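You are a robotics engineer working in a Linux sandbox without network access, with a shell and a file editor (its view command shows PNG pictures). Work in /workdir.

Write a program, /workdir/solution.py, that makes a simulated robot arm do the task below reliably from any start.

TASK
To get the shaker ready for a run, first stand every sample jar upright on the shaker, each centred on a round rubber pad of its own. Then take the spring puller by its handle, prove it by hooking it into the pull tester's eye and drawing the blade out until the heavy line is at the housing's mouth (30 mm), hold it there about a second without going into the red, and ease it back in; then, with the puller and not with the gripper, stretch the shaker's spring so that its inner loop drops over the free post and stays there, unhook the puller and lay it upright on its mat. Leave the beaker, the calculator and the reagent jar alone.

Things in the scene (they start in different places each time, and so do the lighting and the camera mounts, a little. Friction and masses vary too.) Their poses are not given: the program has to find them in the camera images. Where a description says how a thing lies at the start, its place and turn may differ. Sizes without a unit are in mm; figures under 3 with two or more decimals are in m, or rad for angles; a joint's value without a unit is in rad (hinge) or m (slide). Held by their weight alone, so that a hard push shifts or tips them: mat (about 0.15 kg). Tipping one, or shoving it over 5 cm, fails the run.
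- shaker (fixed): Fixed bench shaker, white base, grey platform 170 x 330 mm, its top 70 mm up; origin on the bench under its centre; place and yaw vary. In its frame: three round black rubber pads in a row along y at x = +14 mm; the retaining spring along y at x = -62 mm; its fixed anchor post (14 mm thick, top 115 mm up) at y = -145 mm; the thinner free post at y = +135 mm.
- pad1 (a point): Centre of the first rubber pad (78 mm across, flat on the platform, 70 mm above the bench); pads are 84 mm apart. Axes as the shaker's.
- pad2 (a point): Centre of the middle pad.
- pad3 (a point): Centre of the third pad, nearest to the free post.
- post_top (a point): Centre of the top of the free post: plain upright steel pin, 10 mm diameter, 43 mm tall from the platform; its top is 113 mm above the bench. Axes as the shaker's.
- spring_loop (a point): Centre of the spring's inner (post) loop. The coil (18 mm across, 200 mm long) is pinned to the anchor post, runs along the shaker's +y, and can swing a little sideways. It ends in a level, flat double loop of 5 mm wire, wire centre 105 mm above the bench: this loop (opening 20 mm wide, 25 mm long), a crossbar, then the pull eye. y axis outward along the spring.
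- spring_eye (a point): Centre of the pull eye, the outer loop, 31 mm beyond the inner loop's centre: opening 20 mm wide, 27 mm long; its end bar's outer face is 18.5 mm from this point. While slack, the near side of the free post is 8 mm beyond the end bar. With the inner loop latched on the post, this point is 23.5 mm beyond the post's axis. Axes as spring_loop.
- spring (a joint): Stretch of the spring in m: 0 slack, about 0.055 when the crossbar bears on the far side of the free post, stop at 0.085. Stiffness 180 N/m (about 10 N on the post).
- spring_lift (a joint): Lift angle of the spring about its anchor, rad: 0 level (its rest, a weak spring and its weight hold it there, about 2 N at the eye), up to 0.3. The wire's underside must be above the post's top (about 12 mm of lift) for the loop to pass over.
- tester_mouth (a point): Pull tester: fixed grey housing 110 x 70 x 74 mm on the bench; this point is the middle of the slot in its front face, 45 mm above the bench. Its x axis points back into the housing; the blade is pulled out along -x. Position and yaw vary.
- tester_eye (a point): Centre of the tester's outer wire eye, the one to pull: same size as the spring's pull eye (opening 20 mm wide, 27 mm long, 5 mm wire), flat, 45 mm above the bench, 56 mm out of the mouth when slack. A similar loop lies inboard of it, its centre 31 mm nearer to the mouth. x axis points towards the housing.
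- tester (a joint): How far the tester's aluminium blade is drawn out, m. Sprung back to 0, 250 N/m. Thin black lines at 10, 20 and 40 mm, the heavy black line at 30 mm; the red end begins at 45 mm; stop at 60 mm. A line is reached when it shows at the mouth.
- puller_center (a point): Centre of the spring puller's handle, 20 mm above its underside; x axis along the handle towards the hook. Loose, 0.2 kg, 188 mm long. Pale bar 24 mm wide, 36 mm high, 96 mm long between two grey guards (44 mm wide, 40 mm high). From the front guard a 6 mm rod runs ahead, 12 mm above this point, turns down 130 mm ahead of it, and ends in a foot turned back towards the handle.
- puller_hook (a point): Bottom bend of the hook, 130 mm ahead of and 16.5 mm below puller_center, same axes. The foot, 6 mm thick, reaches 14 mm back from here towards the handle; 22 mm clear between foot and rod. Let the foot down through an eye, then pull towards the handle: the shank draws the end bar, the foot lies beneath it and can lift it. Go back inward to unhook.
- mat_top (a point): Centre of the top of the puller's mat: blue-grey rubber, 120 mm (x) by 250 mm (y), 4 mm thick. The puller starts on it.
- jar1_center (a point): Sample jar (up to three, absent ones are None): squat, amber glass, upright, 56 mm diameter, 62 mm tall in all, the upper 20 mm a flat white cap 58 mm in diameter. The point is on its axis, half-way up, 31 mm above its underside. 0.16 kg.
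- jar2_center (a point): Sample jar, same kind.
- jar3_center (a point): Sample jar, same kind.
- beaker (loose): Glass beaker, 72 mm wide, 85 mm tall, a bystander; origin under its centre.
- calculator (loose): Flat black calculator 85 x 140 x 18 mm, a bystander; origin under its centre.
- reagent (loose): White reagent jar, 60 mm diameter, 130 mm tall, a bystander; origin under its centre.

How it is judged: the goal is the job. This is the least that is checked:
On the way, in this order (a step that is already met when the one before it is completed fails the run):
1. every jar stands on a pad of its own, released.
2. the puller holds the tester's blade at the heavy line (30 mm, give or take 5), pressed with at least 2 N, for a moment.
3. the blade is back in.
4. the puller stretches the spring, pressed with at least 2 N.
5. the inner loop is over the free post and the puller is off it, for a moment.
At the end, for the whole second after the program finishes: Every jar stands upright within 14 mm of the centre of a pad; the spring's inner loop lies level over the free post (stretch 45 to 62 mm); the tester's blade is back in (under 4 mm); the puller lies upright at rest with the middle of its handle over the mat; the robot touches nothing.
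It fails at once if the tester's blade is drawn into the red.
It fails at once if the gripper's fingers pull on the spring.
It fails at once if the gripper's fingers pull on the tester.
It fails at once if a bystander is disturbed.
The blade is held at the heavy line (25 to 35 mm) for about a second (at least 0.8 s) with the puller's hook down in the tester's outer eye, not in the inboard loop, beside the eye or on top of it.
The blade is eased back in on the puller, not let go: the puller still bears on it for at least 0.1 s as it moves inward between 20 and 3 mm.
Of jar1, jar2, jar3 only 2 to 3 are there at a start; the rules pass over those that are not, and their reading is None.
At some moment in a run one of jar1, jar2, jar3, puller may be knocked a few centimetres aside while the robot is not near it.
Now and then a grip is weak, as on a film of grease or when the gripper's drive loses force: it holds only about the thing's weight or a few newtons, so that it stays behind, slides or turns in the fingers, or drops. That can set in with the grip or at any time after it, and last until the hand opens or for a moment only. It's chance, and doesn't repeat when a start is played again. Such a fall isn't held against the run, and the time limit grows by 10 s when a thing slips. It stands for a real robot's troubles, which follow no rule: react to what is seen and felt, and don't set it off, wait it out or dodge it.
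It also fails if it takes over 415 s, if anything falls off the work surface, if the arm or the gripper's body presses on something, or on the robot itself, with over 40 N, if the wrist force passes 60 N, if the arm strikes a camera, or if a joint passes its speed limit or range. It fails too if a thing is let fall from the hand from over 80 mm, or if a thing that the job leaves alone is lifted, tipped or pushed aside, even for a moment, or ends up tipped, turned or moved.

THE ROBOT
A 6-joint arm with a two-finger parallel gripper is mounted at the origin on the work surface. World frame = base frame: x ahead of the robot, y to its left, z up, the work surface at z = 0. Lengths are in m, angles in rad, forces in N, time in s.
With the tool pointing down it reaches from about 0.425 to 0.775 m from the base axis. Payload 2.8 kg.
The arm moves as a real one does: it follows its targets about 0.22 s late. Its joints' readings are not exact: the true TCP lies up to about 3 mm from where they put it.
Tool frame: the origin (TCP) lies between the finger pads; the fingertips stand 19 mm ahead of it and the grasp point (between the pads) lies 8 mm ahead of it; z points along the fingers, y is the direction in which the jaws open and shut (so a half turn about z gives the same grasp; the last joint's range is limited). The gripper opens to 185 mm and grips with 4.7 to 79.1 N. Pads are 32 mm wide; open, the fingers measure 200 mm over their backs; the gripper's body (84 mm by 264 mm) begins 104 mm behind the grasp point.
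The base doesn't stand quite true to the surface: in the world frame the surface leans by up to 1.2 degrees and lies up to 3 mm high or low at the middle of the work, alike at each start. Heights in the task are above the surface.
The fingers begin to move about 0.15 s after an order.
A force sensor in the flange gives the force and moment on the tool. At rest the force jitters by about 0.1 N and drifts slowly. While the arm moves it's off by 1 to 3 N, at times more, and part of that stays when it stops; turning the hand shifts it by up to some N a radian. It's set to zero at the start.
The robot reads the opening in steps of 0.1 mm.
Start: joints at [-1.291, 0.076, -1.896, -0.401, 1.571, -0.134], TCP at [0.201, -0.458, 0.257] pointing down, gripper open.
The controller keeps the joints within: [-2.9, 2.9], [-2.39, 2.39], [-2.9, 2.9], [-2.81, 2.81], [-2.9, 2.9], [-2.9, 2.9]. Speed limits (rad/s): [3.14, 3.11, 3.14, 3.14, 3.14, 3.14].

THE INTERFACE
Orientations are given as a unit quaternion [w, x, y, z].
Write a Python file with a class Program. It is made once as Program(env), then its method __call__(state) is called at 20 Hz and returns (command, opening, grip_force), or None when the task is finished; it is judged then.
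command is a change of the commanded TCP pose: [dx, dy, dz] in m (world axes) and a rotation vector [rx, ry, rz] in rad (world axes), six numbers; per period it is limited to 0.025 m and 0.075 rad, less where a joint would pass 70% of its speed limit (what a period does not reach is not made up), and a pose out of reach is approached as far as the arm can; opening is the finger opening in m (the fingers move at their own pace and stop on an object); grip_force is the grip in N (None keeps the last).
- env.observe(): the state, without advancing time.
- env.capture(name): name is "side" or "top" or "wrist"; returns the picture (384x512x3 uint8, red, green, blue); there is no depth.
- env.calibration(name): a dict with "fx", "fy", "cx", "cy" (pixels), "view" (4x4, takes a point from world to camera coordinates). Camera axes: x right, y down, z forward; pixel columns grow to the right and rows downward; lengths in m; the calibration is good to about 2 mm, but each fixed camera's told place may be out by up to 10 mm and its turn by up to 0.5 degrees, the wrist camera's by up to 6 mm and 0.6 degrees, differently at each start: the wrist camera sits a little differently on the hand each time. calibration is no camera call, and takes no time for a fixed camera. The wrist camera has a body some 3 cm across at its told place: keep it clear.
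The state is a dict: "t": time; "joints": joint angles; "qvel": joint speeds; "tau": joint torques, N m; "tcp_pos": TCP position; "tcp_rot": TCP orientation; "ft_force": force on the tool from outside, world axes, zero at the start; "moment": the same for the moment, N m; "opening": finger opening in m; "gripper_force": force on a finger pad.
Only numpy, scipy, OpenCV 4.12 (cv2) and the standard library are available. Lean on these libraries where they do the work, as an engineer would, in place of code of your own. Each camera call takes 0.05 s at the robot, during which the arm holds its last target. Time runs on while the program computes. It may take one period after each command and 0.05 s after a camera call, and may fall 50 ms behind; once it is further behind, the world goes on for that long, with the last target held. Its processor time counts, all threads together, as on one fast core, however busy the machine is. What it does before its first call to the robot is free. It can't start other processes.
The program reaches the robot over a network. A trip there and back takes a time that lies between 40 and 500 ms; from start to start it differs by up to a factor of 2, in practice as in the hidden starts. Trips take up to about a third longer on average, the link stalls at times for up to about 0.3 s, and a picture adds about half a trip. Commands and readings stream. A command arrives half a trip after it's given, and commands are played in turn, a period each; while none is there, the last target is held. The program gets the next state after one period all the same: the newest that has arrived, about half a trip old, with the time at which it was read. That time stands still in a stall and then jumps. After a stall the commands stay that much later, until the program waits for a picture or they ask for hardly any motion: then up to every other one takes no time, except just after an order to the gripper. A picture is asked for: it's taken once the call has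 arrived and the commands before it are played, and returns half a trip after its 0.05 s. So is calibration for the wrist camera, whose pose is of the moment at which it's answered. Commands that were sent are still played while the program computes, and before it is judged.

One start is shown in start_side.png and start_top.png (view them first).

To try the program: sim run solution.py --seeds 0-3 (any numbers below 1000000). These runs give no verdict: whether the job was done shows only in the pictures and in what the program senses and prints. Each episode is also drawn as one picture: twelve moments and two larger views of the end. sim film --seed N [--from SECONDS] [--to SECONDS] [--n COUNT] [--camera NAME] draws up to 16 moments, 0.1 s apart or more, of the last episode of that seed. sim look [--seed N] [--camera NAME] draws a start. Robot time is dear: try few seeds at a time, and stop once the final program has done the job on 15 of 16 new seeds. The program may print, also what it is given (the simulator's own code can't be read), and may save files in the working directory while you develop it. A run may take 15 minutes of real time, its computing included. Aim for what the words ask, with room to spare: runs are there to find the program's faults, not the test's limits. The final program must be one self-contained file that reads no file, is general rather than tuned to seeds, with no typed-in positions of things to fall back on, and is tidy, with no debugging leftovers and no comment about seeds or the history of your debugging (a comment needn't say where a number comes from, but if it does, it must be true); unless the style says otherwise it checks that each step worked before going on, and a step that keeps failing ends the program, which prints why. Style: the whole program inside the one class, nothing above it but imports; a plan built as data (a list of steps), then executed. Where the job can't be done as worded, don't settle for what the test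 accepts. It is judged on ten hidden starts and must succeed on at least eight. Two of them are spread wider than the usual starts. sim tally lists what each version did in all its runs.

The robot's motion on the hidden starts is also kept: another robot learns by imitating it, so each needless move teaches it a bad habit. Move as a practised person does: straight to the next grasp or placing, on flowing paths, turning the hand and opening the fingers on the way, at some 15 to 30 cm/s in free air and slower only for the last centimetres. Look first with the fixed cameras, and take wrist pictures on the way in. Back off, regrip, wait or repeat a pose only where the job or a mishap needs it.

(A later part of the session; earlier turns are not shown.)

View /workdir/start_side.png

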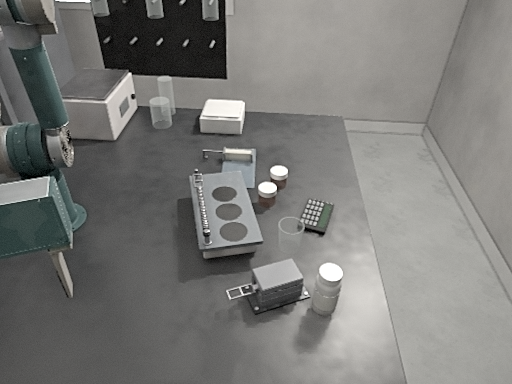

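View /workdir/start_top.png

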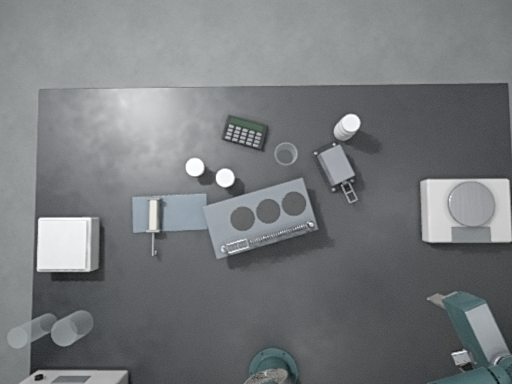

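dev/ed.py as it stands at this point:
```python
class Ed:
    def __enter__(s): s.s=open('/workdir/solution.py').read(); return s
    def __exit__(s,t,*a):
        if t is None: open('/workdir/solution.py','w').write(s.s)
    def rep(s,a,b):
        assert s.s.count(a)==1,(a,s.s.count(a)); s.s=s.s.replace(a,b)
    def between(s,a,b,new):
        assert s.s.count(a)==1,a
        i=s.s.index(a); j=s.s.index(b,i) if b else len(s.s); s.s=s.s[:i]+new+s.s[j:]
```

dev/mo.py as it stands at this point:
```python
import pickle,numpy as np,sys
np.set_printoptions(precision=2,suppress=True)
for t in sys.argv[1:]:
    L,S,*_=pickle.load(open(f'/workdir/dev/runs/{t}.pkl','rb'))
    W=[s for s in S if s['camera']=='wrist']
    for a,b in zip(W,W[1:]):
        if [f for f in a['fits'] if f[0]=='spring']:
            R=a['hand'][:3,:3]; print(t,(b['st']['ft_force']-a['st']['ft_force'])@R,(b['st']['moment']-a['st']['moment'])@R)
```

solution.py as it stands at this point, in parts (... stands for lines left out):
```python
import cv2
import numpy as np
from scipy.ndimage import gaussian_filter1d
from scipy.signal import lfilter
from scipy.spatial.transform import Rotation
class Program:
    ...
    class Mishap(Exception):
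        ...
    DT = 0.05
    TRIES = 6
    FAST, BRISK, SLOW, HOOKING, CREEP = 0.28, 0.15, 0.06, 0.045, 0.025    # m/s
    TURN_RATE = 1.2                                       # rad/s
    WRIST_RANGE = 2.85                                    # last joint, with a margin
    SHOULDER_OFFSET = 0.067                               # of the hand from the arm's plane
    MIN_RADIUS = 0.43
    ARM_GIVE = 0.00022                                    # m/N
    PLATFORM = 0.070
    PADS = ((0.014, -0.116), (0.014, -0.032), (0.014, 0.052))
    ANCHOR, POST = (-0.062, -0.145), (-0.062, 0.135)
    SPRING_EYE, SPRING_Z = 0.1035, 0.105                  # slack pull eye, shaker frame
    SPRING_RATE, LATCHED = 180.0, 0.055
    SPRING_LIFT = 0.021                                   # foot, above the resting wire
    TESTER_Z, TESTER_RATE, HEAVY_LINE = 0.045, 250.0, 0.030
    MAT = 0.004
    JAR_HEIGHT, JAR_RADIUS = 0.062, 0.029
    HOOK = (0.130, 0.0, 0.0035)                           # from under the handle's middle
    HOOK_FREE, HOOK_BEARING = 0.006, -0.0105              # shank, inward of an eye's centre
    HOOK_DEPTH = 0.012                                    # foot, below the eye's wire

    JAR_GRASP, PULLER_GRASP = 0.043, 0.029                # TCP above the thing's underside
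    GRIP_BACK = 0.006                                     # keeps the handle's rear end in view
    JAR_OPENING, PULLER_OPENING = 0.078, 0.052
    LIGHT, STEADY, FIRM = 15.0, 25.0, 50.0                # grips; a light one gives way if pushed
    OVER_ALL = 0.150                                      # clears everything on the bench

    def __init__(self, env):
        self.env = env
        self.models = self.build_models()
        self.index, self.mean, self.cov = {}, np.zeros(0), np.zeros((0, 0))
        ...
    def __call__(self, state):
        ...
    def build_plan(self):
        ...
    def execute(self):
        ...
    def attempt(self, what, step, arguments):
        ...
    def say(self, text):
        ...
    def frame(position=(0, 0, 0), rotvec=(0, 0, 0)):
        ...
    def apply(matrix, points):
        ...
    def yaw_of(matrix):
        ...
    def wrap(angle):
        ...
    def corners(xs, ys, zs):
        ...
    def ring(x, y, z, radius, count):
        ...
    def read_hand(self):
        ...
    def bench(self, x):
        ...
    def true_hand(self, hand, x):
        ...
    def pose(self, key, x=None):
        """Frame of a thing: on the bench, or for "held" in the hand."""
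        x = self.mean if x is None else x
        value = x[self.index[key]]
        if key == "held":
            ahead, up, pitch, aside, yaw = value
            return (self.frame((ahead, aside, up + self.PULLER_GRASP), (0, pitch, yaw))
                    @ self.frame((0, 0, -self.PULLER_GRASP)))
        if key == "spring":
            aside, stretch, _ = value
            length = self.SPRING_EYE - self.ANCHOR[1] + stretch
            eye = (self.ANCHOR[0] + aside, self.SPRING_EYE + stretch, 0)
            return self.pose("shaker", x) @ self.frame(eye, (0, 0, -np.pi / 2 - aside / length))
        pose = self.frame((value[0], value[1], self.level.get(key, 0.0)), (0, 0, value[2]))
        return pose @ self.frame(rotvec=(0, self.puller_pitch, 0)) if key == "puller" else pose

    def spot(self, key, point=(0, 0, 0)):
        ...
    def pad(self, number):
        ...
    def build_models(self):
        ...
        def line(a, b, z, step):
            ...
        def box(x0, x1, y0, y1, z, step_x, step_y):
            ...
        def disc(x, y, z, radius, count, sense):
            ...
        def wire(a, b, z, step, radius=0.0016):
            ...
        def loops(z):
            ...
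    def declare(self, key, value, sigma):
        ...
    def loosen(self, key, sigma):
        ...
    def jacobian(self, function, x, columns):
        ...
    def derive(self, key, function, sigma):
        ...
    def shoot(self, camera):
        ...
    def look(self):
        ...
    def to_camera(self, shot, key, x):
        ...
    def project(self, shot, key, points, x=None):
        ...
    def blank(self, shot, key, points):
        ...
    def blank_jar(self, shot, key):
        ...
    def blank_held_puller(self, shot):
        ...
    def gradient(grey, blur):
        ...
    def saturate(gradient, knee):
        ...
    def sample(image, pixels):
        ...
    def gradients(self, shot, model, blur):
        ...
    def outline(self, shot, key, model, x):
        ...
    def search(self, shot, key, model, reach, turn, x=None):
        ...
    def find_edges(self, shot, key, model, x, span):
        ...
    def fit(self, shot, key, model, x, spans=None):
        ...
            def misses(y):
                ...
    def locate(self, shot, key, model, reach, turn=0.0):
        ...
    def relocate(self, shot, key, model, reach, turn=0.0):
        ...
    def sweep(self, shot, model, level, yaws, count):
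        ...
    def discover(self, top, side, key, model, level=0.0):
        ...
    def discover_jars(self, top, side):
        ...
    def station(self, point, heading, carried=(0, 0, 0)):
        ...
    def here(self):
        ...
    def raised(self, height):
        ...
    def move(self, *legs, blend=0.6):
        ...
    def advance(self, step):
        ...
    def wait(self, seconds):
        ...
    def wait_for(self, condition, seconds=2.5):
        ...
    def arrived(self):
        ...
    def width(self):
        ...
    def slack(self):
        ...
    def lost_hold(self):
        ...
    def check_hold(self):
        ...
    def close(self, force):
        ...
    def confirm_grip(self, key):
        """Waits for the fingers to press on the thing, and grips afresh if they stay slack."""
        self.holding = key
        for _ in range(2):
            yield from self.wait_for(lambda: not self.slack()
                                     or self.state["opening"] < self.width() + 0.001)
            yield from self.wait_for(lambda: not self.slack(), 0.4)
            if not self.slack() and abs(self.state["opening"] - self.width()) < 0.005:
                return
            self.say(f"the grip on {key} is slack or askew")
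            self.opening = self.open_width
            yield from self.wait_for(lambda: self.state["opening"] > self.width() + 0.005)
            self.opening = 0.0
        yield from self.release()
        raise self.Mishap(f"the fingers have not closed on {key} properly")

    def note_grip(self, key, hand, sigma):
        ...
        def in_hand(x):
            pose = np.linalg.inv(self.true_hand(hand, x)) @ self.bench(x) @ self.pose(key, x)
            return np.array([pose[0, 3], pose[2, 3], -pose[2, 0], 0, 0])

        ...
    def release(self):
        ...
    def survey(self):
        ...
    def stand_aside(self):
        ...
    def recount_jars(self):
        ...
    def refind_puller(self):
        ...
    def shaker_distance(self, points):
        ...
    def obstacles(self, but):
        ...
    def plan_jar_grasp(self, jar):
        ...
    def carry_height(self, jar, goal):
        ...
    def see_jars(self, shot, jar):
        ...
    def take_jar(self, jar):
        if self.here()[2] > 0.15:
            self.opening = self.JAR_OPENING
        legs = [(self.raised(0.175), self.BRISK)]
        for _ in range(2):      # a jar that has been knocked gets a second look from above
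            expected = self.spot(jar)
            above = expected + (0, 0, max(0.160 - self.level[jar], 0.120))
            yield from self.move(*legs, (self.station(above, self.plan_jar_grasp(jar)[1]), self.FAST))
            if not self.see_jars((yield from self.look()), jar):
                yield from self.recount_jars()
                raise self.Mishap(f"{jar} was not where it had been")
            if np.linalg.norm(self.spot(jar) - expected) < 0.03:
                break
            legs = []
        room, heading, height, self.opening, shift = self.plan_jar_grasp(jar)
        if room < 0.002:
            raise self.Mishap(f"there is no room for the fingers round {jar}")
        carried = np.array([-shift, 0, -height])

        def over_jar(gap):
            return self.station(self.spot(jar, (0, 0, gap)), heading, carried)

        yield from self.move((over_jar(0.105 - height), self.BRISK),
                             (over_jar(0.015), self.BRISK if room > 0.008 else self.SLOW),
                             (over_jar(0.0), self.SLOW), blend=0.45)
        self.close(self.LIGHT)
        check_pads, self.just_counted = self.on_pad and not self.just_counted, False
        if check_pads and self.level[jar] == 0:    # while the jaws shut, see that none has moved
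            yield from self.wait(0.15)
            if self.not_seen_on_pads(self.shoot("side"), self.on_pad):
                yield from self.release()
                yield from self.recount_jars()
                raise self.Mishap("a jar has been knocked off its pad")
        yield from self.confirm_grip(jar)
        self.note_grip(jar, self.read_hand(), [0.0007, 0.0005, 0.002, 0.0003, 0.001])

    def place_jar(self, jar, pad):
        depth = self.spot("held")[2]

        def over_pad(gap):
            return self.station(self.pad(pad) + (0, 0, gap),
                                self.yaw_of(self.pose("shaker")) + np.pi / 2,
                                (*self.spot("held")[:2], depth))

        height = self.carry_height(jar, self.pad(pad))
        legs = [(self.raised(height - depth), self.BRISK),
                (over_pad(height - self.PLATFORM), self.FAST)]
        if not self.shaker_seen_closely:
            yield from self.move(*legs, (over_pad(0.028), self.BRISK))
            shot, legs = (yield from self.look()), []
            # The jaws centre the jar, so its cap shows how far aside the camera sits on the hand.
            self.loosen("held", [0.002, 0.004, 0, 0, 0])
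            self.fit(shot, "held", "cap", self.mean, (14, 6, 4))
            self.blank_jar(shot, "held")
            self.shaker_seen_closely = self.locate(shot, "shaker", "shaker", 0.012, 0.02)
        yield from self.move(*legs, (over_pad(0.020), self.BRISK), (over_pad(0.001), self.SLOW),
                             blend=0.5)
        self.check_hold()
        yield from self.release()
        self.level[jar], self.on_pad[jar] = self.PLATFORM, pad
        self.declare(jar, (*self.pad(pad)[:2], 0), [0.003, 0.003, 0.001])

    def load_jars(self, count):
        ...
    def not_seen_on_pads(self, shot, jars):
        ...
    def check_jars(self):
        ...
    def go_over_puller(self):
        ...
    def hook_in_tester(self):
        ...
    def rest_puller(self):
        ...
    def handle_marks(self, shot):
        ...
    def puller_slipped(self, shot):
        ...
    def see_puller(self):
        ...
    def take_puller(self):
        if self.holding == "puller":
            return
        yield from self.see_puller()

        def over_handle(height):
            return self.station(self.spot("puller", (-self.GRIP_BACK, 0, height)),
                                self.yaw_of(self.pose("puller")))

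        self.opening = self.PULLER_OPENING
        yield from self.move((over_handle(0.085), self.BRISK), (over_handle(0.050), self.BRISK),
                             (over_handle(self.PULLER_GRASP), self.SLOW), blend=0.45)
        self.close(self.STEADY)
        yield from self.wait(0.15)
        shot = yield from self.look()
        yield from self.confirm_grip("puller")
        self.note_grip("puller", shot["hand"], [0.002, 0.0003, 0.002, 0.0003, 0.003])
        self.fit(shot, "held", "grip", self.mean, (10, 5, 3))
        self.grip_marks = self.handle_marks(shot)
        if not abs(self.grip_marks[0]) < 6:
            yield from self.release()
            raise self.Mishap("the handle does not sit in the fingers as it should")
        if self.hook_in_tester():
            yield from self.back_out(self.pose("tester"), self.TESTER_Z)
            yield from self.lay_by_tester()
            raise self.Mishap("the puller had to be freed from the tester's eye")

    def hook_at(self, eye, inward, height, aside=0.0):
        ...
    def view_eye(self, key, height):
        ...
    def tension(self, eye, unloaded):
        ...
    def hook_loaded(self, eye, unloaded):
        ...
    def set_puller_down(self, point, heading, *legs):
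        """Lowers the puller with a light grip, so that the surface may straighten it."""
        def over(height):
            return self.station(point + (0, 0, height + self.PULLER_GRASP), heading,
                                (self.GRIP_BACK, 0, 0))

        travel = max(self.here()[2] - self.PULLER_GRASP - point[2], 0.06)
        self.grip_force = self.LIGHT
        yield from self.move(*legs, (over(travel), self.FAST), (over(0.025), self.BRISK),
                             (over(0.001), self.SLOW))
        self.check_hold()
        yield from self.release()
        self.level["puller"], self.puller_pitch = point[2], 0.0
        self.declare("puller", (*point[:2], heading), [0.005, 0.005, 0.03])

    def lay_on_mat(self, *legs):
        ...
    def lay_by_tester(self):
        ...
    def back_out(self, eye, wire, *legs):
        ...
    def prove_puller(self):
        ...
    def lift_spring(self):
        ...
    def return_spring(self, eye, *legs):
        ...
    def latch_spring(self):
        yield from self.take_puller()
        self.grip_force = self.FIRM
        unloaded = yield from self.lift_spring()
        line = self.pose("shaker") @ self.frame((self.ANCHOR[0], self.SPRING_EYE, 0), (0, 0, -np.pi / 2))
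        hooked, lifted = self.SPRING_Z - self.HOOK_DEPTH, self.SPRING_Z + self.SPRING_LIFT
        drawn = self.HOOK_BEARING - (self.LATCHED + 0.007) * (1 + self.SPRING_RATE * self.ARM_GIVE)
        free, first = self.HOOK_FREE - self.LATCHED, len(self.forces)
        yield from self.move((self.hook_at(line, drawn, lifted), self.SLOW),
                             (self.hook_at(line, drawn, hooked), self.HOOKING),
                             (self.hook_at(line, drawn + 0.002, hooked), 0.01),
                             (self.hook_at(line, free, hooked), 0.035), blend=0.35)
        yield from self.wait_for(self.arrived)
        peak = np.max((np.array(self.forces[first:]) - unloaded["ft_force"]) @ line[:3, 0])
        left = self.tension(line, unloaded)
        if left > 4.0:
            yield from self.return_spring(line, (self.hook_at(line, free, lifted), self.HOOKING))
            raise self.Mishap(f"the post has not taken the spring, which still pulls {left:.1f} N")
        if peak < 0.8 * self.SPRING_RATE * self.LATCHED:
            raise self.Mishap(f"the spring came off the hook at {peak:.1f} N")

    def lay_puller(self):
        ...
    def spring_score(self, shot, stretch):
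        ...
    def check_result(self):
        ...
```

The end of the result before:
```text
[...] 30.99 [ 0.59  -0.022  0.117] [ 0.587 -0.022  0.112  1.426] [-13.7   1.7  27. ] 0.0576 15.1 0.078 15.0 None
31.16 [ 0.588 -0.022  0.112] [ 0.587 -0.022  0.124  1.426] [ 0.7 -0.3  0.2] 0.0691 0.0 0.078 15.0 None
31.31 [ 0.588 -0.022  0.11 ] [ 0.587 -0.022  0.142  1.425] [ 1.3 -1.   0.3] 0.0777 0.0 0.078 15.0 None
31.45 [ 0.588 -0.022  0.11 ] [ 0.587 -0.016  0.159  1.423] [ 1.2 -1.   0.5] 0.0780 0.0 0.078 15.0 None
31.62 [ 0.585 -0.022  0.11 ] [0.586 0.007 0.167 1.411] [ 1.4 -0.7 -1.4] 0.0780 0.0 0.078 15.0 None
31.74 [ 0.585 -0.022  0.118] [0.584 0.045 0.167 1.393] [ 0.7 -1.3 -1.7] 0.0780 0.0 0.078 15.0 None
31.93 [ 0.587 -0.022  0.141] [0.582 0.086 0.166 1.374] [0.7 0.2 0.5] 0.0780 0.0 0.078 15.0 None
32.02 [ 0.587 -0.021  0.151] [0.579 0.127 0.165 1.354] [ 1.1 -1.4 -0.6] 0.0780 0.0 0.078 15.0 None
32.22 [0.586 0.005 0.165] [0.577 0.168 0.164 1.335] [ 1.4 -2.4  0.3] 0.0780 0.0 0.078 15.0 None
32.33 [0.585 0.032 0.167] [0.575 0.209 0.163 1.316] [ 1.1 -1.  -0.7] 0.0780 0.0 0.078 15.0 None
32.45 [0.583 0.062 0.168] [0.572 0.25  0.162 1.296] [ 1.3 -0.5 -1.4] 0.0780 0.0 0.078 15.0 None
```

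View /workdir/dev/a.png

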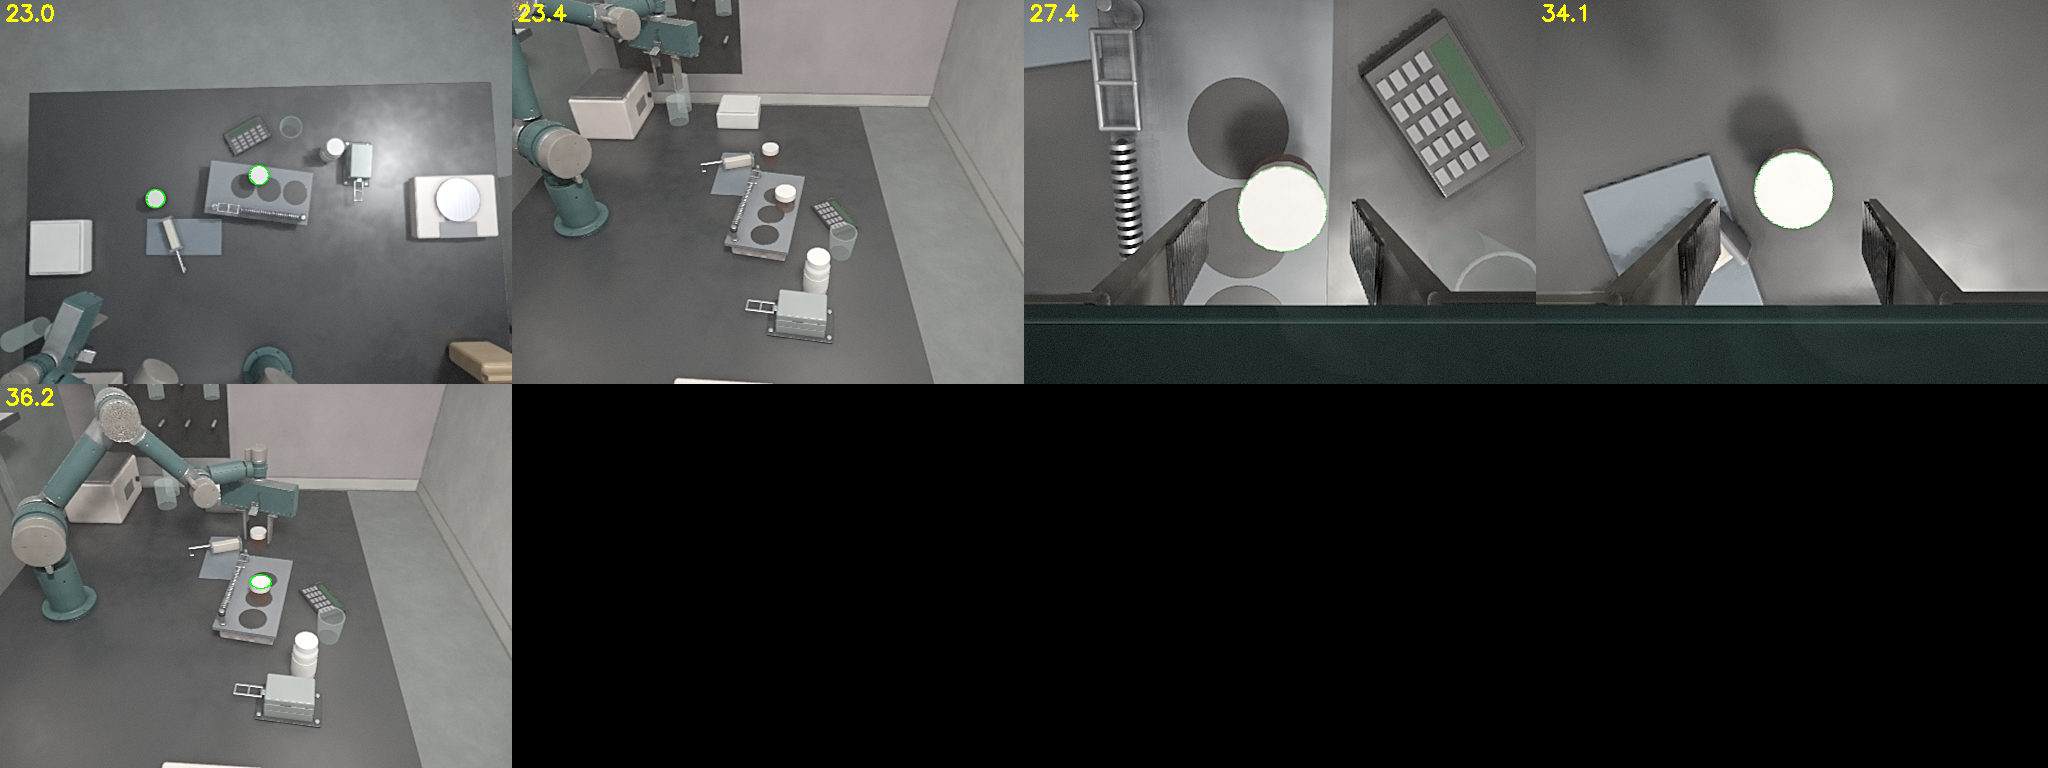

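```bash
cd /workdir; cat > dev/jr.py <<'E'
import pickle,numpy as np,glob,itertools
for f in sorted(glob.glob('/workdir/dev/runs/*.pkl')):
    L=pickle.load(open(f,'rb'))[0]; out=[]; i=0
    for h,g in itertools.groupby(L,key=lambda l:l[4]):
        g=list(g); i+=len(g)
        if h and len(g)>40:
            T=L[i-10:i+25]; fz=[l[0]['ft_force'][2] for l in T]
            out.append('%s %.1f/%.0f'%(h[0],1000*g[-1][0]['opening'],max(fz)))
    print(f[-10:-4],out)
E
python3 dev/jr.py
```

```text
0149e2 ['j 57.2/1', 'j 57.1/1', 'j 57.1/1', 'p 24.0/0']
0e6bf3 ['j 14.1/1', 'j 57.2/1', 'p 24.0/0', 'p 30.0/1', 'p 24.0/5']
13ae99 ['p 24.0/34']
18f274 ['j 57.2/0', 'j 57.2/0', 'j 57.1/1', 'p 24.0/0', 'p 24.0/0']
202680 ['j 57.1/1', 'j 57.1/0', 'j 57.6/1', 'p 24.0/0']
700361 ['j 57.2/1', 'j 0.5/2', 'j 57.1/1', 'j 57.0/1']
863729 ['j 57.2/1', 'j 57.1/1', 'j 57.0/1', 'j 57.6/1', 'p 24.0/1']
069357 ['j 57.2/0', 'j 57.5/1', 'j 57.2/0', 'p 24.0/0']
113817 ['j 57.3/1']
124500 ['j 57.2/1', 'j 57.3/1', 'j 57.3/1', 'j 57.3/0', 'p 24.0/1']
37_230 ['j 57.3/0', 'j 57.3/1', 'j 57.6/7', 'p 24.0/1', 'j 57.3/1']
37_700 ['j 57.3/1', 'j 57.5/1', 'j 57.1/1', 'p 24.0/4', 'p 24.0/1']
37_904 ['j 1.4/1', 'j 57.5/0', 'j 57.5/1', 'j 57.3/0', 'j 57.3/0', 'p 24.0/0']
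29ca20 ['j 57.1/1', 'j 57.5/16', 'p 24.0/1', 'j 57.1/1']
29efd2 ['j 57.3/1', 'j 57.2/1', 'j 57.1/1', 'p 24.0/19', 'p 24.0/0']
3b5d64 ['p 30.0/1', 'p 24.0/5', 'p 23.9/-1']
48a090 ['j 57.1/1', 'j 57.1/0', 'j 57.1/0', 'p 24.0/-0', 'p 24.0/19']
4caf5f ['p 24.0/6', 'p 24.0/1']
6115a0 ['j 57.3/1', 'j 57.0/1', 'p 24.0/1']
6b109d ['j 57.5/14', 'j 57.0/1', 'p 24.0/1']
6c9c58 ['p 30.0/0', 'p 0.4/0', 'p 0.4/2', 'p 24.0/4', 'p 23.9/-1']
71935c ['j 57.2/0', 'j 57.1/0', 'j 57.0/1', 'p 24.0/1']
7260ba ['j 57.5/0', 'j 57.3/1', 'j 57.2/1', 'p 24.0/1', 'j 57.2/1']
7b1c0a ['j 57.2/1', 'j 57.1/1', 'j 57.3/1', 'j 57.1/0', 'p 24.0/1']
804a81 ['p 24.0/1', 'p 24.0/11']
9450a1 ['p 24.0/35']
abe11b ['j 0.4/1', 'j 57.5/1', 'p 23.9/-1']
af8213 ['j 57.1/1', 'j 57.0/1', 'j 57.2/0', 'p 24.0/0']
b062ab ['j 57.2/1', 'j 57.1/1', 'p 24.0/1', 'p 24.0/21', 'j 57.5/1']
c09cc9 ['j 57.1/1', 'j 57.1/1', 'j 57.2/7', 'j 57.1/1', 'p 24.0/7', 'p 24.0/1', 'p 24.0/0']
dad673 ['j 57.3/0', 'j 57.5/0', 'j 57.3/1', 'p 24.0/-0']
db828a ['j 57.3/1', 'j 57.3/1', 'p 24.0/1']
```

```bash
cd /workdir/dev; python3 - <<'E'
from ed import Ed
with Ed() as e:
    e.rep("    LIGHT, STEADY, FIRM = 15.0, 25.0, 50.0                #","    LIGHT, FIRM = 15.0, 50.0                              #")
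    e.rep("self.close(self.STEADY)","self.close(self.FIRM)")
    e.rep("        self.grip_force = self.FIRM\n","")
    e.rep("= 0.043, 0.029 ","= 0.045, 0.029 ")
    e.rep("ahead, up, pitch, aside, yaw = value","ahead, aside, yaw, up, pitch = value")
    e.rep("[pose[0, 3], pose[2, 3], -pose[2, 0], 0, 0]","[pose[0, 3], 0, 0, pose[2, 3], -pose[2, 0]]")
    e.rep("[0.0007, 0.0005, 0.002, 0.0003, 0.001]","[0.0007, 0.0003, 0.001, 0.0005, 0.002]")
    e.rep("[0.002, 0.0003, 0.002, 0.0003, 0.003]","[0.002, 0.0003, 0.003, 0.0003, 0.002]")
    e.rep('''            self.loosen("held", [0.002, 0.004, 0, 0, 0])
            self.fit(shot, "held", "cap", self.mean, (14, 6, 4))
''','''            self.loosen("held", [0.002, 0, 0, 0.004, 0])
            self.fit(shot, "held", "cap", self.search(shot, "held", "cap", 0.010, 0.0)[1], (6, 5, 4))
''')
    e.rep('''self.fit(shot, "held", "grip", self.mean, (10, 5, 3))''','''self.fit(shot, "held", "grip", self.search(shot, "held", "grip", 0.006, 0.0)[1], (5, 4, 3))''')
    e.rep('> self.width() + 0.005)','> self.open_width - 0.002)')
    e.rep('[2] > 1.2\n','[2] > 1.0\n')
    e.rep('''            return self.station(point + (0, 0, height + self.PULLER_GRASP), heading,
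                                (self.GRIP_BACK, 0, 0))
''','''            return self.station(point + (0, 0, height), heading, self.spot("held"))
''')
    e.rep("(over(0.001), self.SLOW))","(over(0.002), self.SLOW))")
    e.rep("(over_pad(0.001), self.SLOW)","(over_pad(0.0015), self.SLOW)")
E
cat > captest.py <<'E'
import sys,pickle,numpy as np
sys.path.insert(0,'/workdir')
from solution import Program
np.set_printoptions(precision=4,suppress=True)
for t in '202680 6115a0 6b109d db828a 71935c dad673 b062ab c09cc9'.split():
    L,S,cal,mount=pickle.load(open(f'runs/{t}.pkl','rb'))
    s=[s for s in S if any(f[0]=='shaker' for f in s['fits']) and s['camera']=='wrist'][0]
    class E:
        observe=lambda _:s['st']; calibration=lambda _,n:cal[n]; capture=lambda _,n:s['image']
    p=Program(E()); p.mount=mount; p.wait=lambda t:iter(())
    try: next(p.look())
    except StopIteration as e: shot=e.value
    p.declare('held',[0,0,0,-.043,0],[.003,.0003,.001,.004,.002])
    ok=p.fit(shot,"held","cap",p.search(shot,"held","cap",0.010,0.0)[1],(6,5,4))
    print(t,ok,p.mean[p.index['wrist']][:6],p.mean[p.index['held']],'final',S[-1]['mean'][S[-1]['index']['wrist']][:6])
E
python3 captest.py; sed -n 215,640p ../solution.py; awk 'length>110' ../solution.py
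```

```text
202680 True [ 0.0057  0.0011  0.001  -0.0004  0.003  -0.0005] [-0.0013 -0.0001  0.     -0.0443 -0.    ] final [ 0.0061 -0.0018  0.0021  0.0005 -0.0023 -0.0064]
6115a0 True [ 0.0009 -0.0016 -0.0013  0.0004  0.0004 -0.0001] [ 0.0018 -0.     -0.     -0.0414  0.0001] final [0.0004 0.0021 0.0025 0.0004 0.0005 0.0018]
6b109d True [ 0.0009 -0.0027  0.0006  0.0014  0.0004 -0.    ] [ 0.0025 -0.     -0.     -0.045   0.    ] final [ 0.0002 -0.0031  0.0061  0.0039  0.0019 -0.0022]
db828a True [-0.0039  0.0001  0.0002 -0.0001 -0.002   0.0004] [-0.0001  0.      0.     -0.0434  0.    ] final [-0.0041 -0.0001  0.0003 -0.001  -0.0017 -0.0016]
71935c True [-0.0033  0.0023  0.0009 -0.0009 -0.0014  0.0003] [-0.0024  0.     -0.     -0.0437 -0.0001] final [-0.0027  0.0017  0.0046  0.0004 -0.0014 -0.0028]
dad673 True [ 0.0036  0.0007 -0.0004 -0.0006  0.0018 -0.0004] [-0.0006 -0.     -0.     -0.0421  0.    ] final [ 0.0028 -0.0004  0.0004  0.0013  0.0048  0.0003]
b062ab True [ 0.0012  0.0013  0.0006 -0.0005  0.0006 -0.0001] [-0.0014 -0.      0.     -0.0435 -0.    ] final [ 0.0017 -0.0017 -0.0005 -0.0033 -0.0006  0.0001]
c09cc9 True [ 0.0031  0.0001  0.0006  0.0001  0.0016 -0.0003] [-0.0002 -0.     -0.     -0.044  -0.    ] final [ 0.0025  0.0012  0.0056 -0.0009  0.0037 -0.0002]
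            sides = [wire((-0.014, y), (0.044, y), z, 0.005) for y in (-0.0125, 0.0125)]
            bars = [wire((x, -0.010), (x, 0.010), z, 0.0033) for x in (-0.016, 0.016, 0.046)]
            return np.vstack(sides + bars)

        grey = np.full(3, 1 / 3)
        blue, cream = grey + (-1, 0, 1), grey / 2 + (1.2, 0, -1.2)
        platform = box(-0.085, 0.085, -0.165, 0.165, self.PLATFORM, 0.017, 0.017)
        pads = [disc(x, y, self.PLATFORM, 0.039, 20, -1) for x, y in self.PADS]
        housing = box(0.056, 0.166, -0.035, 0.035, 0.074, 0.008, 0.008)
        handle = box(-0.048, 0.048, -0.012, 0.012, 0.037, 0.006, 0.0024)
        rod = wire((0.060, 0), (0.130, 0), 0.033, 0.009)
        beside_pads = (handle[:, 0] < 0.015) & (handle[:, 0] > -0.0479)
        edges = {"shaker": (np.vstack([platform] + pads), blue, 0.5),
                 "spring": (loops(self.SPRING_Z), grey, 0.7),
                 "eye": (loops(self.TESTER_Z), grey, 0.6),
                 "tester": (np.r_[housing, loops(self.TESTER_Z)[::2]], grey, 0.7),
                 "mat": (box(-0.060, 0.060, -0.125, 0.125, self.MAT, 0.012, 0.012), blue, 0.8),
                 "puller": (np.r_[handle, rod], cream, 1.5),
                 "handle": (handle, cream, 1.2),
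                 "grip": (handle[~beside_pads], grey, 1.5),
                 "jar": (disc(0, 0, self.JAR_HEIGHT, self.JAR_RADIUS, 40, 1), grey, 0.7),
                 "cap": (disc(0, 0, self.JAR_HEIGHT, self.JAR_RADIUS, 40, 1), grey, 2.0)}
        return {name: (e[:, :3], e[:, 3:], *rest) for name, (e, *rest) in edges.items()}

    # ------------------------------------------------------------------ estimate

    def declare(self, key, value, sigma):
        """Starts the estimate of a quantity afresh."""
        if key not in self.index:
            self.index[key] = np.arange(len(self.mean), len(self.mean) + len(value))
            self.mean = np.r_[self.mean, value]
            self.cov = np.pad(self.cov, (0, len(value)))
        i = self.index[key]
        self.mean[i] = value
        self.cov[i, :] = self.cov[:, i] = 0
        self.cov[i, i] = np.square(sigma)

    def loosen(self, key, sigma):
        i = self.index[key]
        self.cov[i, i] += np.square(sigma)

    def jacobian(self, function, x, columns):
        base, step = function(x), 1e-6
        result = np.zeros((len(base), len(x)))
        for column in columns:
            nudged = x.copy()
            nudged[column] += step
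            result[:, column] = (function(nudged) - base) / step
        return result

    def derive(self, key, function, sigma):
        """Sets a quantity to a function of the others, keeping the correlations."""
        self.declare(key, function(self.mean), sigma)
        i = self.index[key]
        step = np.eye(len(self.mean))
        step[i] = self.jacobian(function, self.mean, range(len(self.mean)))
        self.cov = step @ self.cov @ step.T
        self.loosen(key, sigma)

    # ------------------------------------------------------------------ pictures

    def shoot(self, camera):
        image = self.env.capture(camera)
        self.state = self.env.observe()
        return {"camera": camera, "image": image.astype(np.float32), "hand": self.read_hand(),
                "clear": np.ones(image.shape[:2], np.uint8), "gradients": {}}

    def look(self):
        """Takes a wrist picture with the arm at rest and blanks out the gripper in it."""
        yield from self.wait(0.35)
        shot = self.shoot("wrist")
        stopped_short = np.linalg.norm(shot["hand"][:3, 3] - self.target[:3]) > 0.006
        if stopped_short and np.abs(self.state["qvel"]).max() < 0.01:    # at the end of its reach
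            self.target[:3], self.target_rotation = shot["hand"][:3, 3], shot["hand"][:3, :3]
            self.target[3] += self.wrap(self.yaw_of(shot["hand"]) - self.target[3])
        self.sag = np.clip(shot["hand"][:3, 3] - self.target[:3], -0.001, 0.001)
        # The joints' reading error is alike at nearby poses only.
        change = (self.target - self.last_look)[:4] * (1, 1, 1, 0.1)
        kept, i = np.exp(-np.sum(change ** 2) / 0.3), self.index["arm"]
        self.last_look = self.target.copy()
        self.mean[i] *= kept
        self.cov[i, :] *= kept
        self.cov[:, i] *= kept
        self.loosen("arm", self.arm_sigma * np.sqrt(1 - kept ** 2) + 1e-4)
        half = self.state["opening"] / 2
        for side in (-1, 1):
            inner = side * (half + 0.002)
            tip = self.corners((-0.017, 0.017), (inner, side * (half + 0.009)), (-0.020,))
            root = self.corners((-0.017, 0.017), (inner, side * (half + 0.020)), (0.096,))
            self.blank(shot, "hand", np.r_[tip, root])
        self.blank(shot, "hand", self.corners((-0.040, 0.008), (-0.132, 0.132), (0.096,)))
        return shot

    def to_camera(self, shot, key, x):
        """Matrix from a thing's frame (or "hand", or "bench") to the camera's."""
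        camera = shot["camera"]
        error = x[self.index[camera]]
        view = self.frame(error[:3], error[3:6])
        if key in ("hand", "held"):
            view = view @ np.linalg.inv(self.mount)
            return view if key == "hand" else view @ self.pose(key, x)
        if camera == "wrist":
            view = view @ np.linalg.inv(self.true_hand(shot["hand"], x) @ self.mount)
        else:
            view = view @ self.calibration[camera]["view"]
        view = view @ self.bench(x)
        return view if key == "bench" else view @ self.pose(key, x)

    def project(self, shot, key, points, x=None):
        lens = self.calibration[shot["camera"]]
        x = self.mean if x is None else x
        zoom, bulge = x[self.index[shot["camera"]][6:]]
        seen = self.apply(self.to_camera(shot, key, x), points)
        rays = seen[:, :2] / seen[:, 2:]
        rays *= 1 + zoom + bulge * np.minimum(np.sum(rays ** 2, axis=1, keepdims=True), 1)
        return rays * (lens["fx"], lens["fy"]) + (lens["cx"], lens["cy"])

    def blank(self, shot, key, points):
        """Marks the outline of a solid as hiding what lies behind it."""
        pixels = np.clip(self.project(shot, key, points), -5000, 5000)
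        cv2.fillConvexPoly(shot["clear"], cv2.convexHull(pixels.round().astype(np.int32)), 0)

    def blank_jar(self, shot, key):
        radius = self.JAR_RADIUS + 0.002
        self.blank(shot, key, np.vstack([self.ring(0, 0, z, radius, 16)
                                         for z in (0, self.JAR_HEIGHT)]))

    def blank_held_puller(self, shot):
        for xs, half, zs in (((-0.058, 0.058), 0.014, (0, 0.040)),
                             ((0.046, 0.058), 0.024, (0, 0.040)),
                             ((0.050, 0.134), 0.004, (0.028, 0.036))):
            self.blank(shot, "held", self.corners(xs, (-half, half), zs))

    @staticmethod
    def gradient(grey, blur):
        grey = cv2.GaussianBlur(grey, (0, 0), blur)
        return np.dstack([cv2.Sobel(grey, cv2.CV_32F, 1, 0), cv2.Sobel(grey, cv2.CV_32F, 0, 1)]) / 8

    @staticmethod
    def saturate(gradient, knee):
        return gradient / np.sqrt(np.sum(gradient ** 2, axis=2, keepdims=True) + knee ** 2)

    @staticmethod
    def sample(image, pixels):
        return cv2.remap(image, pixels.astype(np.float32), None, cv2.INTER_LINEAR)

    def gradients(self, shot, model, blur):
        """The picture's gradient in a model's colour."""
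        colour, known = self.models[model][2], shot["gradients"]
        if (*colour, blur) not in known:
            known[(*colour, blur)] = self.gradient(shot["image"] @ np.float32(colour), blur)
        return known[(*colour, blur)]

    def outline(self, shot, key, model, x):
        """A model's edge pixels, and their normals towards the brighter side."""
        points, tangents = self.models[model][:2]
        both = self.project(shot, key, np.r_[points, points + 0.001 * tangents], x)
        pixels, along = both[:len(points)], both[len(points):] - both[:len(points)]
        return pixels, along[:, ::-1] * (1, -1) / np.linalg.norm(along, axis=1, keepdims=True)

    def search(self, shot, key, model, reach, turn, x=None):
        """Tries a grid of shifts and turns of a thing. Gives the best score (to 1) and estimate."""
        x = self.mean if x is None else x
        i, points = self.index[key], self.models[model][0]
        pace = 1.0 if shot["camera"] != "wrist" else 1.5 if reach < 0.03 else 4.0    # pixels
        field = self.saturate(self.gradients(shot, model, 0.8 * pace), 3.0 / np.sqrt(pace))
        field *= shot["clear"][..., None]
        slope = self.jacobian(lambda y: self.project(shot, key, points, y).ravel(), x, i[:3])
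        slope = slope[:, i[:3]].reshape(-1, 2, 3)
        steps = pace / np.maximum(np.linalg.norm(slope, axis=1).mean(axis=0), 1.0)
        first, second, turns = (np.arange(-(span // step), span // step + 1) * step
                                for span, step in zip((reach, reach, turn), steps))
        shifts = np.stack(np.meshgrid(first, second), axis=-1).reshape(-1, 2)
        moves = np.einsum("sk,pck->spc", shifts, slope[:, :, :2]).astype(np.float32)
        best = (-np.inf, x)
        for angle in turns:
            trial = x.copy()
            trial[i[2]] += angle
            pixels, normals = self.outline(shot, key, model, trial)
            seen = self.sample(field, pixels.astype(np.float32) + moves)
            match = seen[..., 0] * np.float32(normals[:, 0]) + seen[..., 1] * np.float32(normals[:, 1])
            scores = np.mean(match * match * match, axis=1)
            if scores.max() > best[0]:
                trial[i[:2]] += shifts[scores.argmax()]
                best = (scores.max(), trial)
        return best

    def find_edges(self, shot, key, model, x, span):
        """Looks up to span pixels across each model edge for the picture's own edge."""
        pixels, normals = self.outline(shot, key, model, x)
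        offsets = np.arange(-span, span + 0.25, 0.5)
        lines = pixels[:, None] + offsets[None, :, None] * normals[:, None]
        profile = np.einsum("pkc,pc->pk", self.sample(self.gradients(shot, model, 0.7), lines), normals)
        peak = np.argmax(profile * (1 - 0.4 * (offsets / span) ** 2), axis=1)
        inner = np.clip(peak, 1, len(offsets) - 2)
        before, top, after = (profile[np.arange(len(peak)), inner + k] for k in (-1, 0, 1))
        fine = np.clip((after - before) / np.maximum(2 * (2 * top - before - after), 1e-3), -1, 1)
        visible = self.sample(shot["clear"], pixels[None])[0] > 0
        found = visible & (peak == inner) & (top > 2.5)
        return pixels + (offsets[inner] + 0.5 * fine)[:, None] * normals, normals, found, visible

    def fit(self, shot, key, model, x, spans=None):
        """Kalman update from a model's edges, starting at x. Kept only if most edges agree."""
        points, _, _, sigma = self.models[model]
        keys = [shot["camera"], key] + ["shaker"] * (key == "spring")
        if key != "held":
            keys += ["bench"] + ["arm"] * (shot["camera"] == "wrist")
        columns = np.concatenate([self.index[k] for k in keys])
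        for span in spans or ((5, 3, 2) if shot["camera"] == "wrist" else (2.5, 2, 1.5)):
            edges, normals, found, visible = self.find_edges(shot, key, model, x, span)
            if found.sum() < 10:
                return False

            def misses(y):
                return np.sum((self.project(shot, key, points, y) - edges) * normals, axis=1)[found]

            slope, miss = self.jacobian(misses, x, columns), misses(x)
            # Neighbouring points share their errors, so a picture counts as a few readings.
            noise = sigma ** 2 * len(points) / 12 * (1 + (miss / (0.4 * span)) ** 2)
            spread = slope @ self.cov @ slope.T + np.diag(noise)
            gain = np.linalg.solve(spread, slope @ self.cov).T
            x = self.mean + gain @ (slope @ (x - self.mean) - miss)
        agreeing = np.sum(np.abs(misses(x)) < max(1.2, 1.3 * sigma))
        if agreeing < max(0.55 * visible.sum(), 0.15 * len(points)):
            return False
        self.mean, self.cov = x, self.cov - gain @ slope @ self.cov
        self.cov = (self.cov + self.cov.T) / 2
        return True

    def locate(self, shot, key, model, reach, turn=0.0):
        """Finds a thing near where it is thought to be, and updates the estimate."""
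        x = self.search(shot, key, model, reach, turn)[1]
        if reach >= 0.03:
            x = self.search(shot, key, model, 0.006, min(turn, 0.08), x)[1]
        return self.fit(shot, key, model, x)

    def relocate(self, shot, key, model, reach, turn=0.0):
        """Finds a thing that may have moved by up to reach and turn."""
        kept = self.cov.copy()
        self.loosen(key, np.pad([reach, reach, turn], (0, len(self.index[key]) - 3)))
        if self.locate(shot, key, model, reach, turn):
            return True
        self.cov = kept
        return False

    def sweep(self, shot, model, level, yaws, count):
        """Matches a model all over the work area. Gives the best (x, y, yaw), best first."""
        cell, rim = 0.004, 50
        points, tangents, colour, _ = self.models[model]
        xs, ys = np.arange(0.22, 0.95, cell), np.arange(-0.62, 0.62, cell)
        grid = self.corners(xs, ys, (level + np.median(points[:, 2]),))
        pixels = self.project(shot, "bench", grid).reshape(len(xs), len(ys), 2)
        plan = self.sample(shot["image"] @ colour.astype(np.float32), pixels)
        field = self.saturate(self.gradient(plan, 0.8), 3.0)
        angles = np.arange(24) * np.pi / 12
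        maps = [np.pad((field @ np.float32([np.sin(a), np.cos(a)])) ** 3, rim) for a in angles]
        facing = np.arctan2(tangents[:, 1], tangents[:, 0]) + np.pi / 2
        peaks = []
        for yaw in yaws:
            cells = np.rint(self.apply(self.frame(rotvec=(0, 0, yaw)), points) / cell).astype(int) + rim
            score = np.zeros(plan.shape, np.float32)
            for (i, j, _), k in zip(cells, np.rint((facing + yaw) * 12 / np.pi).astype(int) % 24):
                score += maps[k][i:i + len(xs), j:j + len(ys)]
            good = (score == cv2.dilate(score, np.ones((11, 11)))) & (score > 0.15 * len(points))
            peaks += [(score[i, j], xs[i], ys[j], yaw) for i, j in np.argwhere(good)]
        return [peak[1:] for peak in sorted(peaks, reverse=True)[:count]]

    def discover(self, top, side, key, model, level=0.0):
        """Finds a thing anywhere on the bench with the two fixed cameras."""
        self.level[key] = level
        best = (0.0, None)
        for guess in self.sweep(top, model, level, np.radians(np.arange(0, 360, 6)), 8):
            self.declare(key, guess, [0.03, 0.03, 0.3])
            score, x = self.search(top, key, model, 0.010, 0.10)
            score += 0.5 * self.search(side, key, model, 0.025, 0.0, x)[0]
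            if score > best[0]:
                best = (score, x)
        if best[1] is None:
            return False
        self.mean = best[1]
        if not self.locate(top, key, model, 0.004):
            return False
        self.locate(side, key, model, 0.025)
        return True

    def discover_jars(self, top, side):
        """Lists the upright jars: round white caps that both fixed cameras see in one place."""
        self.jars, self.on_pad = [], {}
        for guess in self.sweep(top, "jar", 0.0, [0.0], 6):
            key = f"jar {len(self.jars) + 1}"
            self.declare(key, guess, [0.03, 0.03, 0.001])
            on_shaker = self.shaker_distance(np.array([guess]))[0] == 0
            self.level[key] = self.PLATFORM if on_shaker else 0.0
            score, x = self.search(top, key, "jar", 0.025, 0.0)
            second = self.search(side, key, "jar", 0.012, 0.0, x)[0]
            if score > 0.75 and second > 0.45 and self.fit(top, key, "jar", x):
                self.jars.append(key)
                self.on_pad.update({key: pad for pad in range(len(self.PADS))
                                    if np.linalg.norm(self.spot(key) - self.pad(pad)) < 0.006})
        self.jar_count = min(max(self.jar_count, len(self.jars)), len(self.PADS))

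    # ------------------------------------------------------------------ motion

    def station(self, point, heading, carried=(0, 0, 0)):
        """Arm target that brings a point of the hand frame to a point over the bench.

        A target is (x, y, z, heading, lean about x, lean about y), in the robot's own frame.
        """
        bench, error = self.bench(self.mean), self.mean[self.index["arm"]]
        tcp = np.asarray(point) - self.apply(self.frame(rotvec=(0, 0, heading)), carried)
        position = self.apply(bench, tcp) - error[:3] - self.sag
        base = (np.arctan2(position[1], position[0])
                - np.arcsin(self.SHOULDER_OFFSET / np.hypot(*position[:2])))
        heading = base + np.clip(self.wrap(heading - base), -self.WRIST_RANGE, self.WRIST_RANGE)
        return np.r_[position, heading, self.mean[self.index["bench"]][1:]]

    def here(self):
        """Where over the bench the TCP has been sent."""
        true = self.target[:3] + self.sag + self.mean[self.index["arm"]][:3]
        return self.apply(np.linalg.inv(self.bench(self.mean)), true)

    def raised(self, height):
        """The present target, taken straight up to a height of the TCP if it is lower."""
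        return self.target + np.r_[self.bench(self.mean)[:3, 2] * max(height - self.here()[2], 0),
                                   np.zeros(3)]

    def move(self, *legs, blend=0.6):
        """Follows (target, speed) legs, rounding the start, corners and end over blend seconds."""
        start, steps = self.target, [np.zeros((1, 6))]
        for end, speed in legs:
            length = np.linalg.norm((end - start)[:3])
            duration = max(length / speed, np.linalg.norm((end - start)[3:]) / self.TURN_RATE)
            line = np.linspace(start, end, int(np.ceil(duration / self.DT)) + 1)
            if length > 0.2:    # swing round the base rather than cut across it
                radius = np.linalg.norm(line[:, :2], axis=1, keepdims=True)
                line[:, :2] *= np.maximum(min(self.MIN_RADIUS, radius[0], radius[-1]) / radius, 1)
            steps.append(np.diff(line, axis=0))
            start = end
        window = np.hanning(round(blend / self.DT) + 1)[1:-1]
        window /= window.sum()
        steps = np.vstack(steps + [np.zeros((len(window) - 1, 6))])[1:]
        for step in lfilter(window, 1, steps, axis=0):
            if self.lost_hold():
                for share in (0.85, 0.65, 0.4, 0.2, 0.05):
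                    yield self.advance(step * share)
                self.check_hold()
            yield self.advance(step)

    def advance(self, step):
        self.target = self.target + step
        rotation = (self.frame(rotvec=(*self.target[4:], 0))
                    @ self.frame(rotvec=(0, 0, self.target[3])))[:3, :3]
        turn = Rotation.from_matrix(rotation @ self.target_rotation.T).as_rotvec()
        self.target_rotation = rotation
        return np.r_[step[:3], turn]

    def wait(self, seconds):
        for _ in range(round(seconds / self.DT)):
            yield np.zeros(6)

    def wait_for(self, condition, seconds=2.5):
        for _ in range(round(seconds / self.DT)):
            if condition():
                return
            yield np.zeros(6)

    def arrived(self):
        return np.linalg.norm(self.state["tcp_pos"] - self.sag - self.target[:3]) < 0.002

    # ------------------------------------------------------------------ gripping

    def width(self):
        return 0.024 if self.holding == "puller" else 2 * self.JAR_RADIUS

    def slack(self):
        return self.state["gripper_force"] < 0.88 * min(self.grip_force, self.closing_force)

    def lost_hold(self):
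        """Whether the thing has gone, or the grip has failed while it is hardly off its support."""
        if self.holding is None:
            return False
        return (self.state["opening"] < self.width() - 0.008
                or self.slack() and np.linalg.norm(self.target[:3] - self.closed_at) < 0.025)

    def check_hold(self):
        if self.lost_hold():
            key, self.holding = self.holding, None
            self.opening = self.open_width
            if np.linalg.norm(self.state["tcp_pos"][:2] - self.spot(key)[:2]) > 0.08:
                self.puller_lost = key == "puller"      # it fell on the way, and must be looked for
                self.jars = [jar for jar in self.jars if jar != key]
            raise self.Mishap(f"the grip on {key} has failed")

    def close(self, force):
        self.open_width, self.opening = self.opening, 0.0
        self.grip_force = self.closing_force = force
        self.closed_at = self.target[:3].copy()

    def confirm_grip(self, key):
        """Waits for the fingers to press on the thing, and grips afresh if they stay slack."""
        self.holding = key
        for _ in range(2):
            yield from self.wait_for(lambda: not self.slack()
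                                     or self.state["opening"] < self.width() + 0.001)
            yield from self.wait_for(lambda: not self.slack(), 0.4)
            if not self.slack() and abs(self.state["opening"] - self.width()) < 0.005:
                return
            self.say(f"the grip on {key} is slack or askew")
            self.opening = self.open_width
            yield from self.wait_for(lambda: self.state["opening"] > self.open_width - 0.002)
            self.opening = 0.0
        yield from self.release()
        raise self.Mishap(f"the fingers have not closed on {key} properly")

    def note_grip(self, key, hand, sigma):
        """Estimates a thing's pose in the hand: the jaws centre and align it, the rest is as it lay."""
        def in_hand(x):
            pose = np.linalg.inv(self.true_hand(hand, x)) @ self.bench(x) @ self.pose(key, x)
            return np.array([pose[0, 3], 0, 0, pose[2, 3], -pose[2, 0]])

        self.derive("held", in_hand, sigma)

    def release(self):
        self.opening, self.holding = self.open_width, None
        yield from self.wait(0.3)
```

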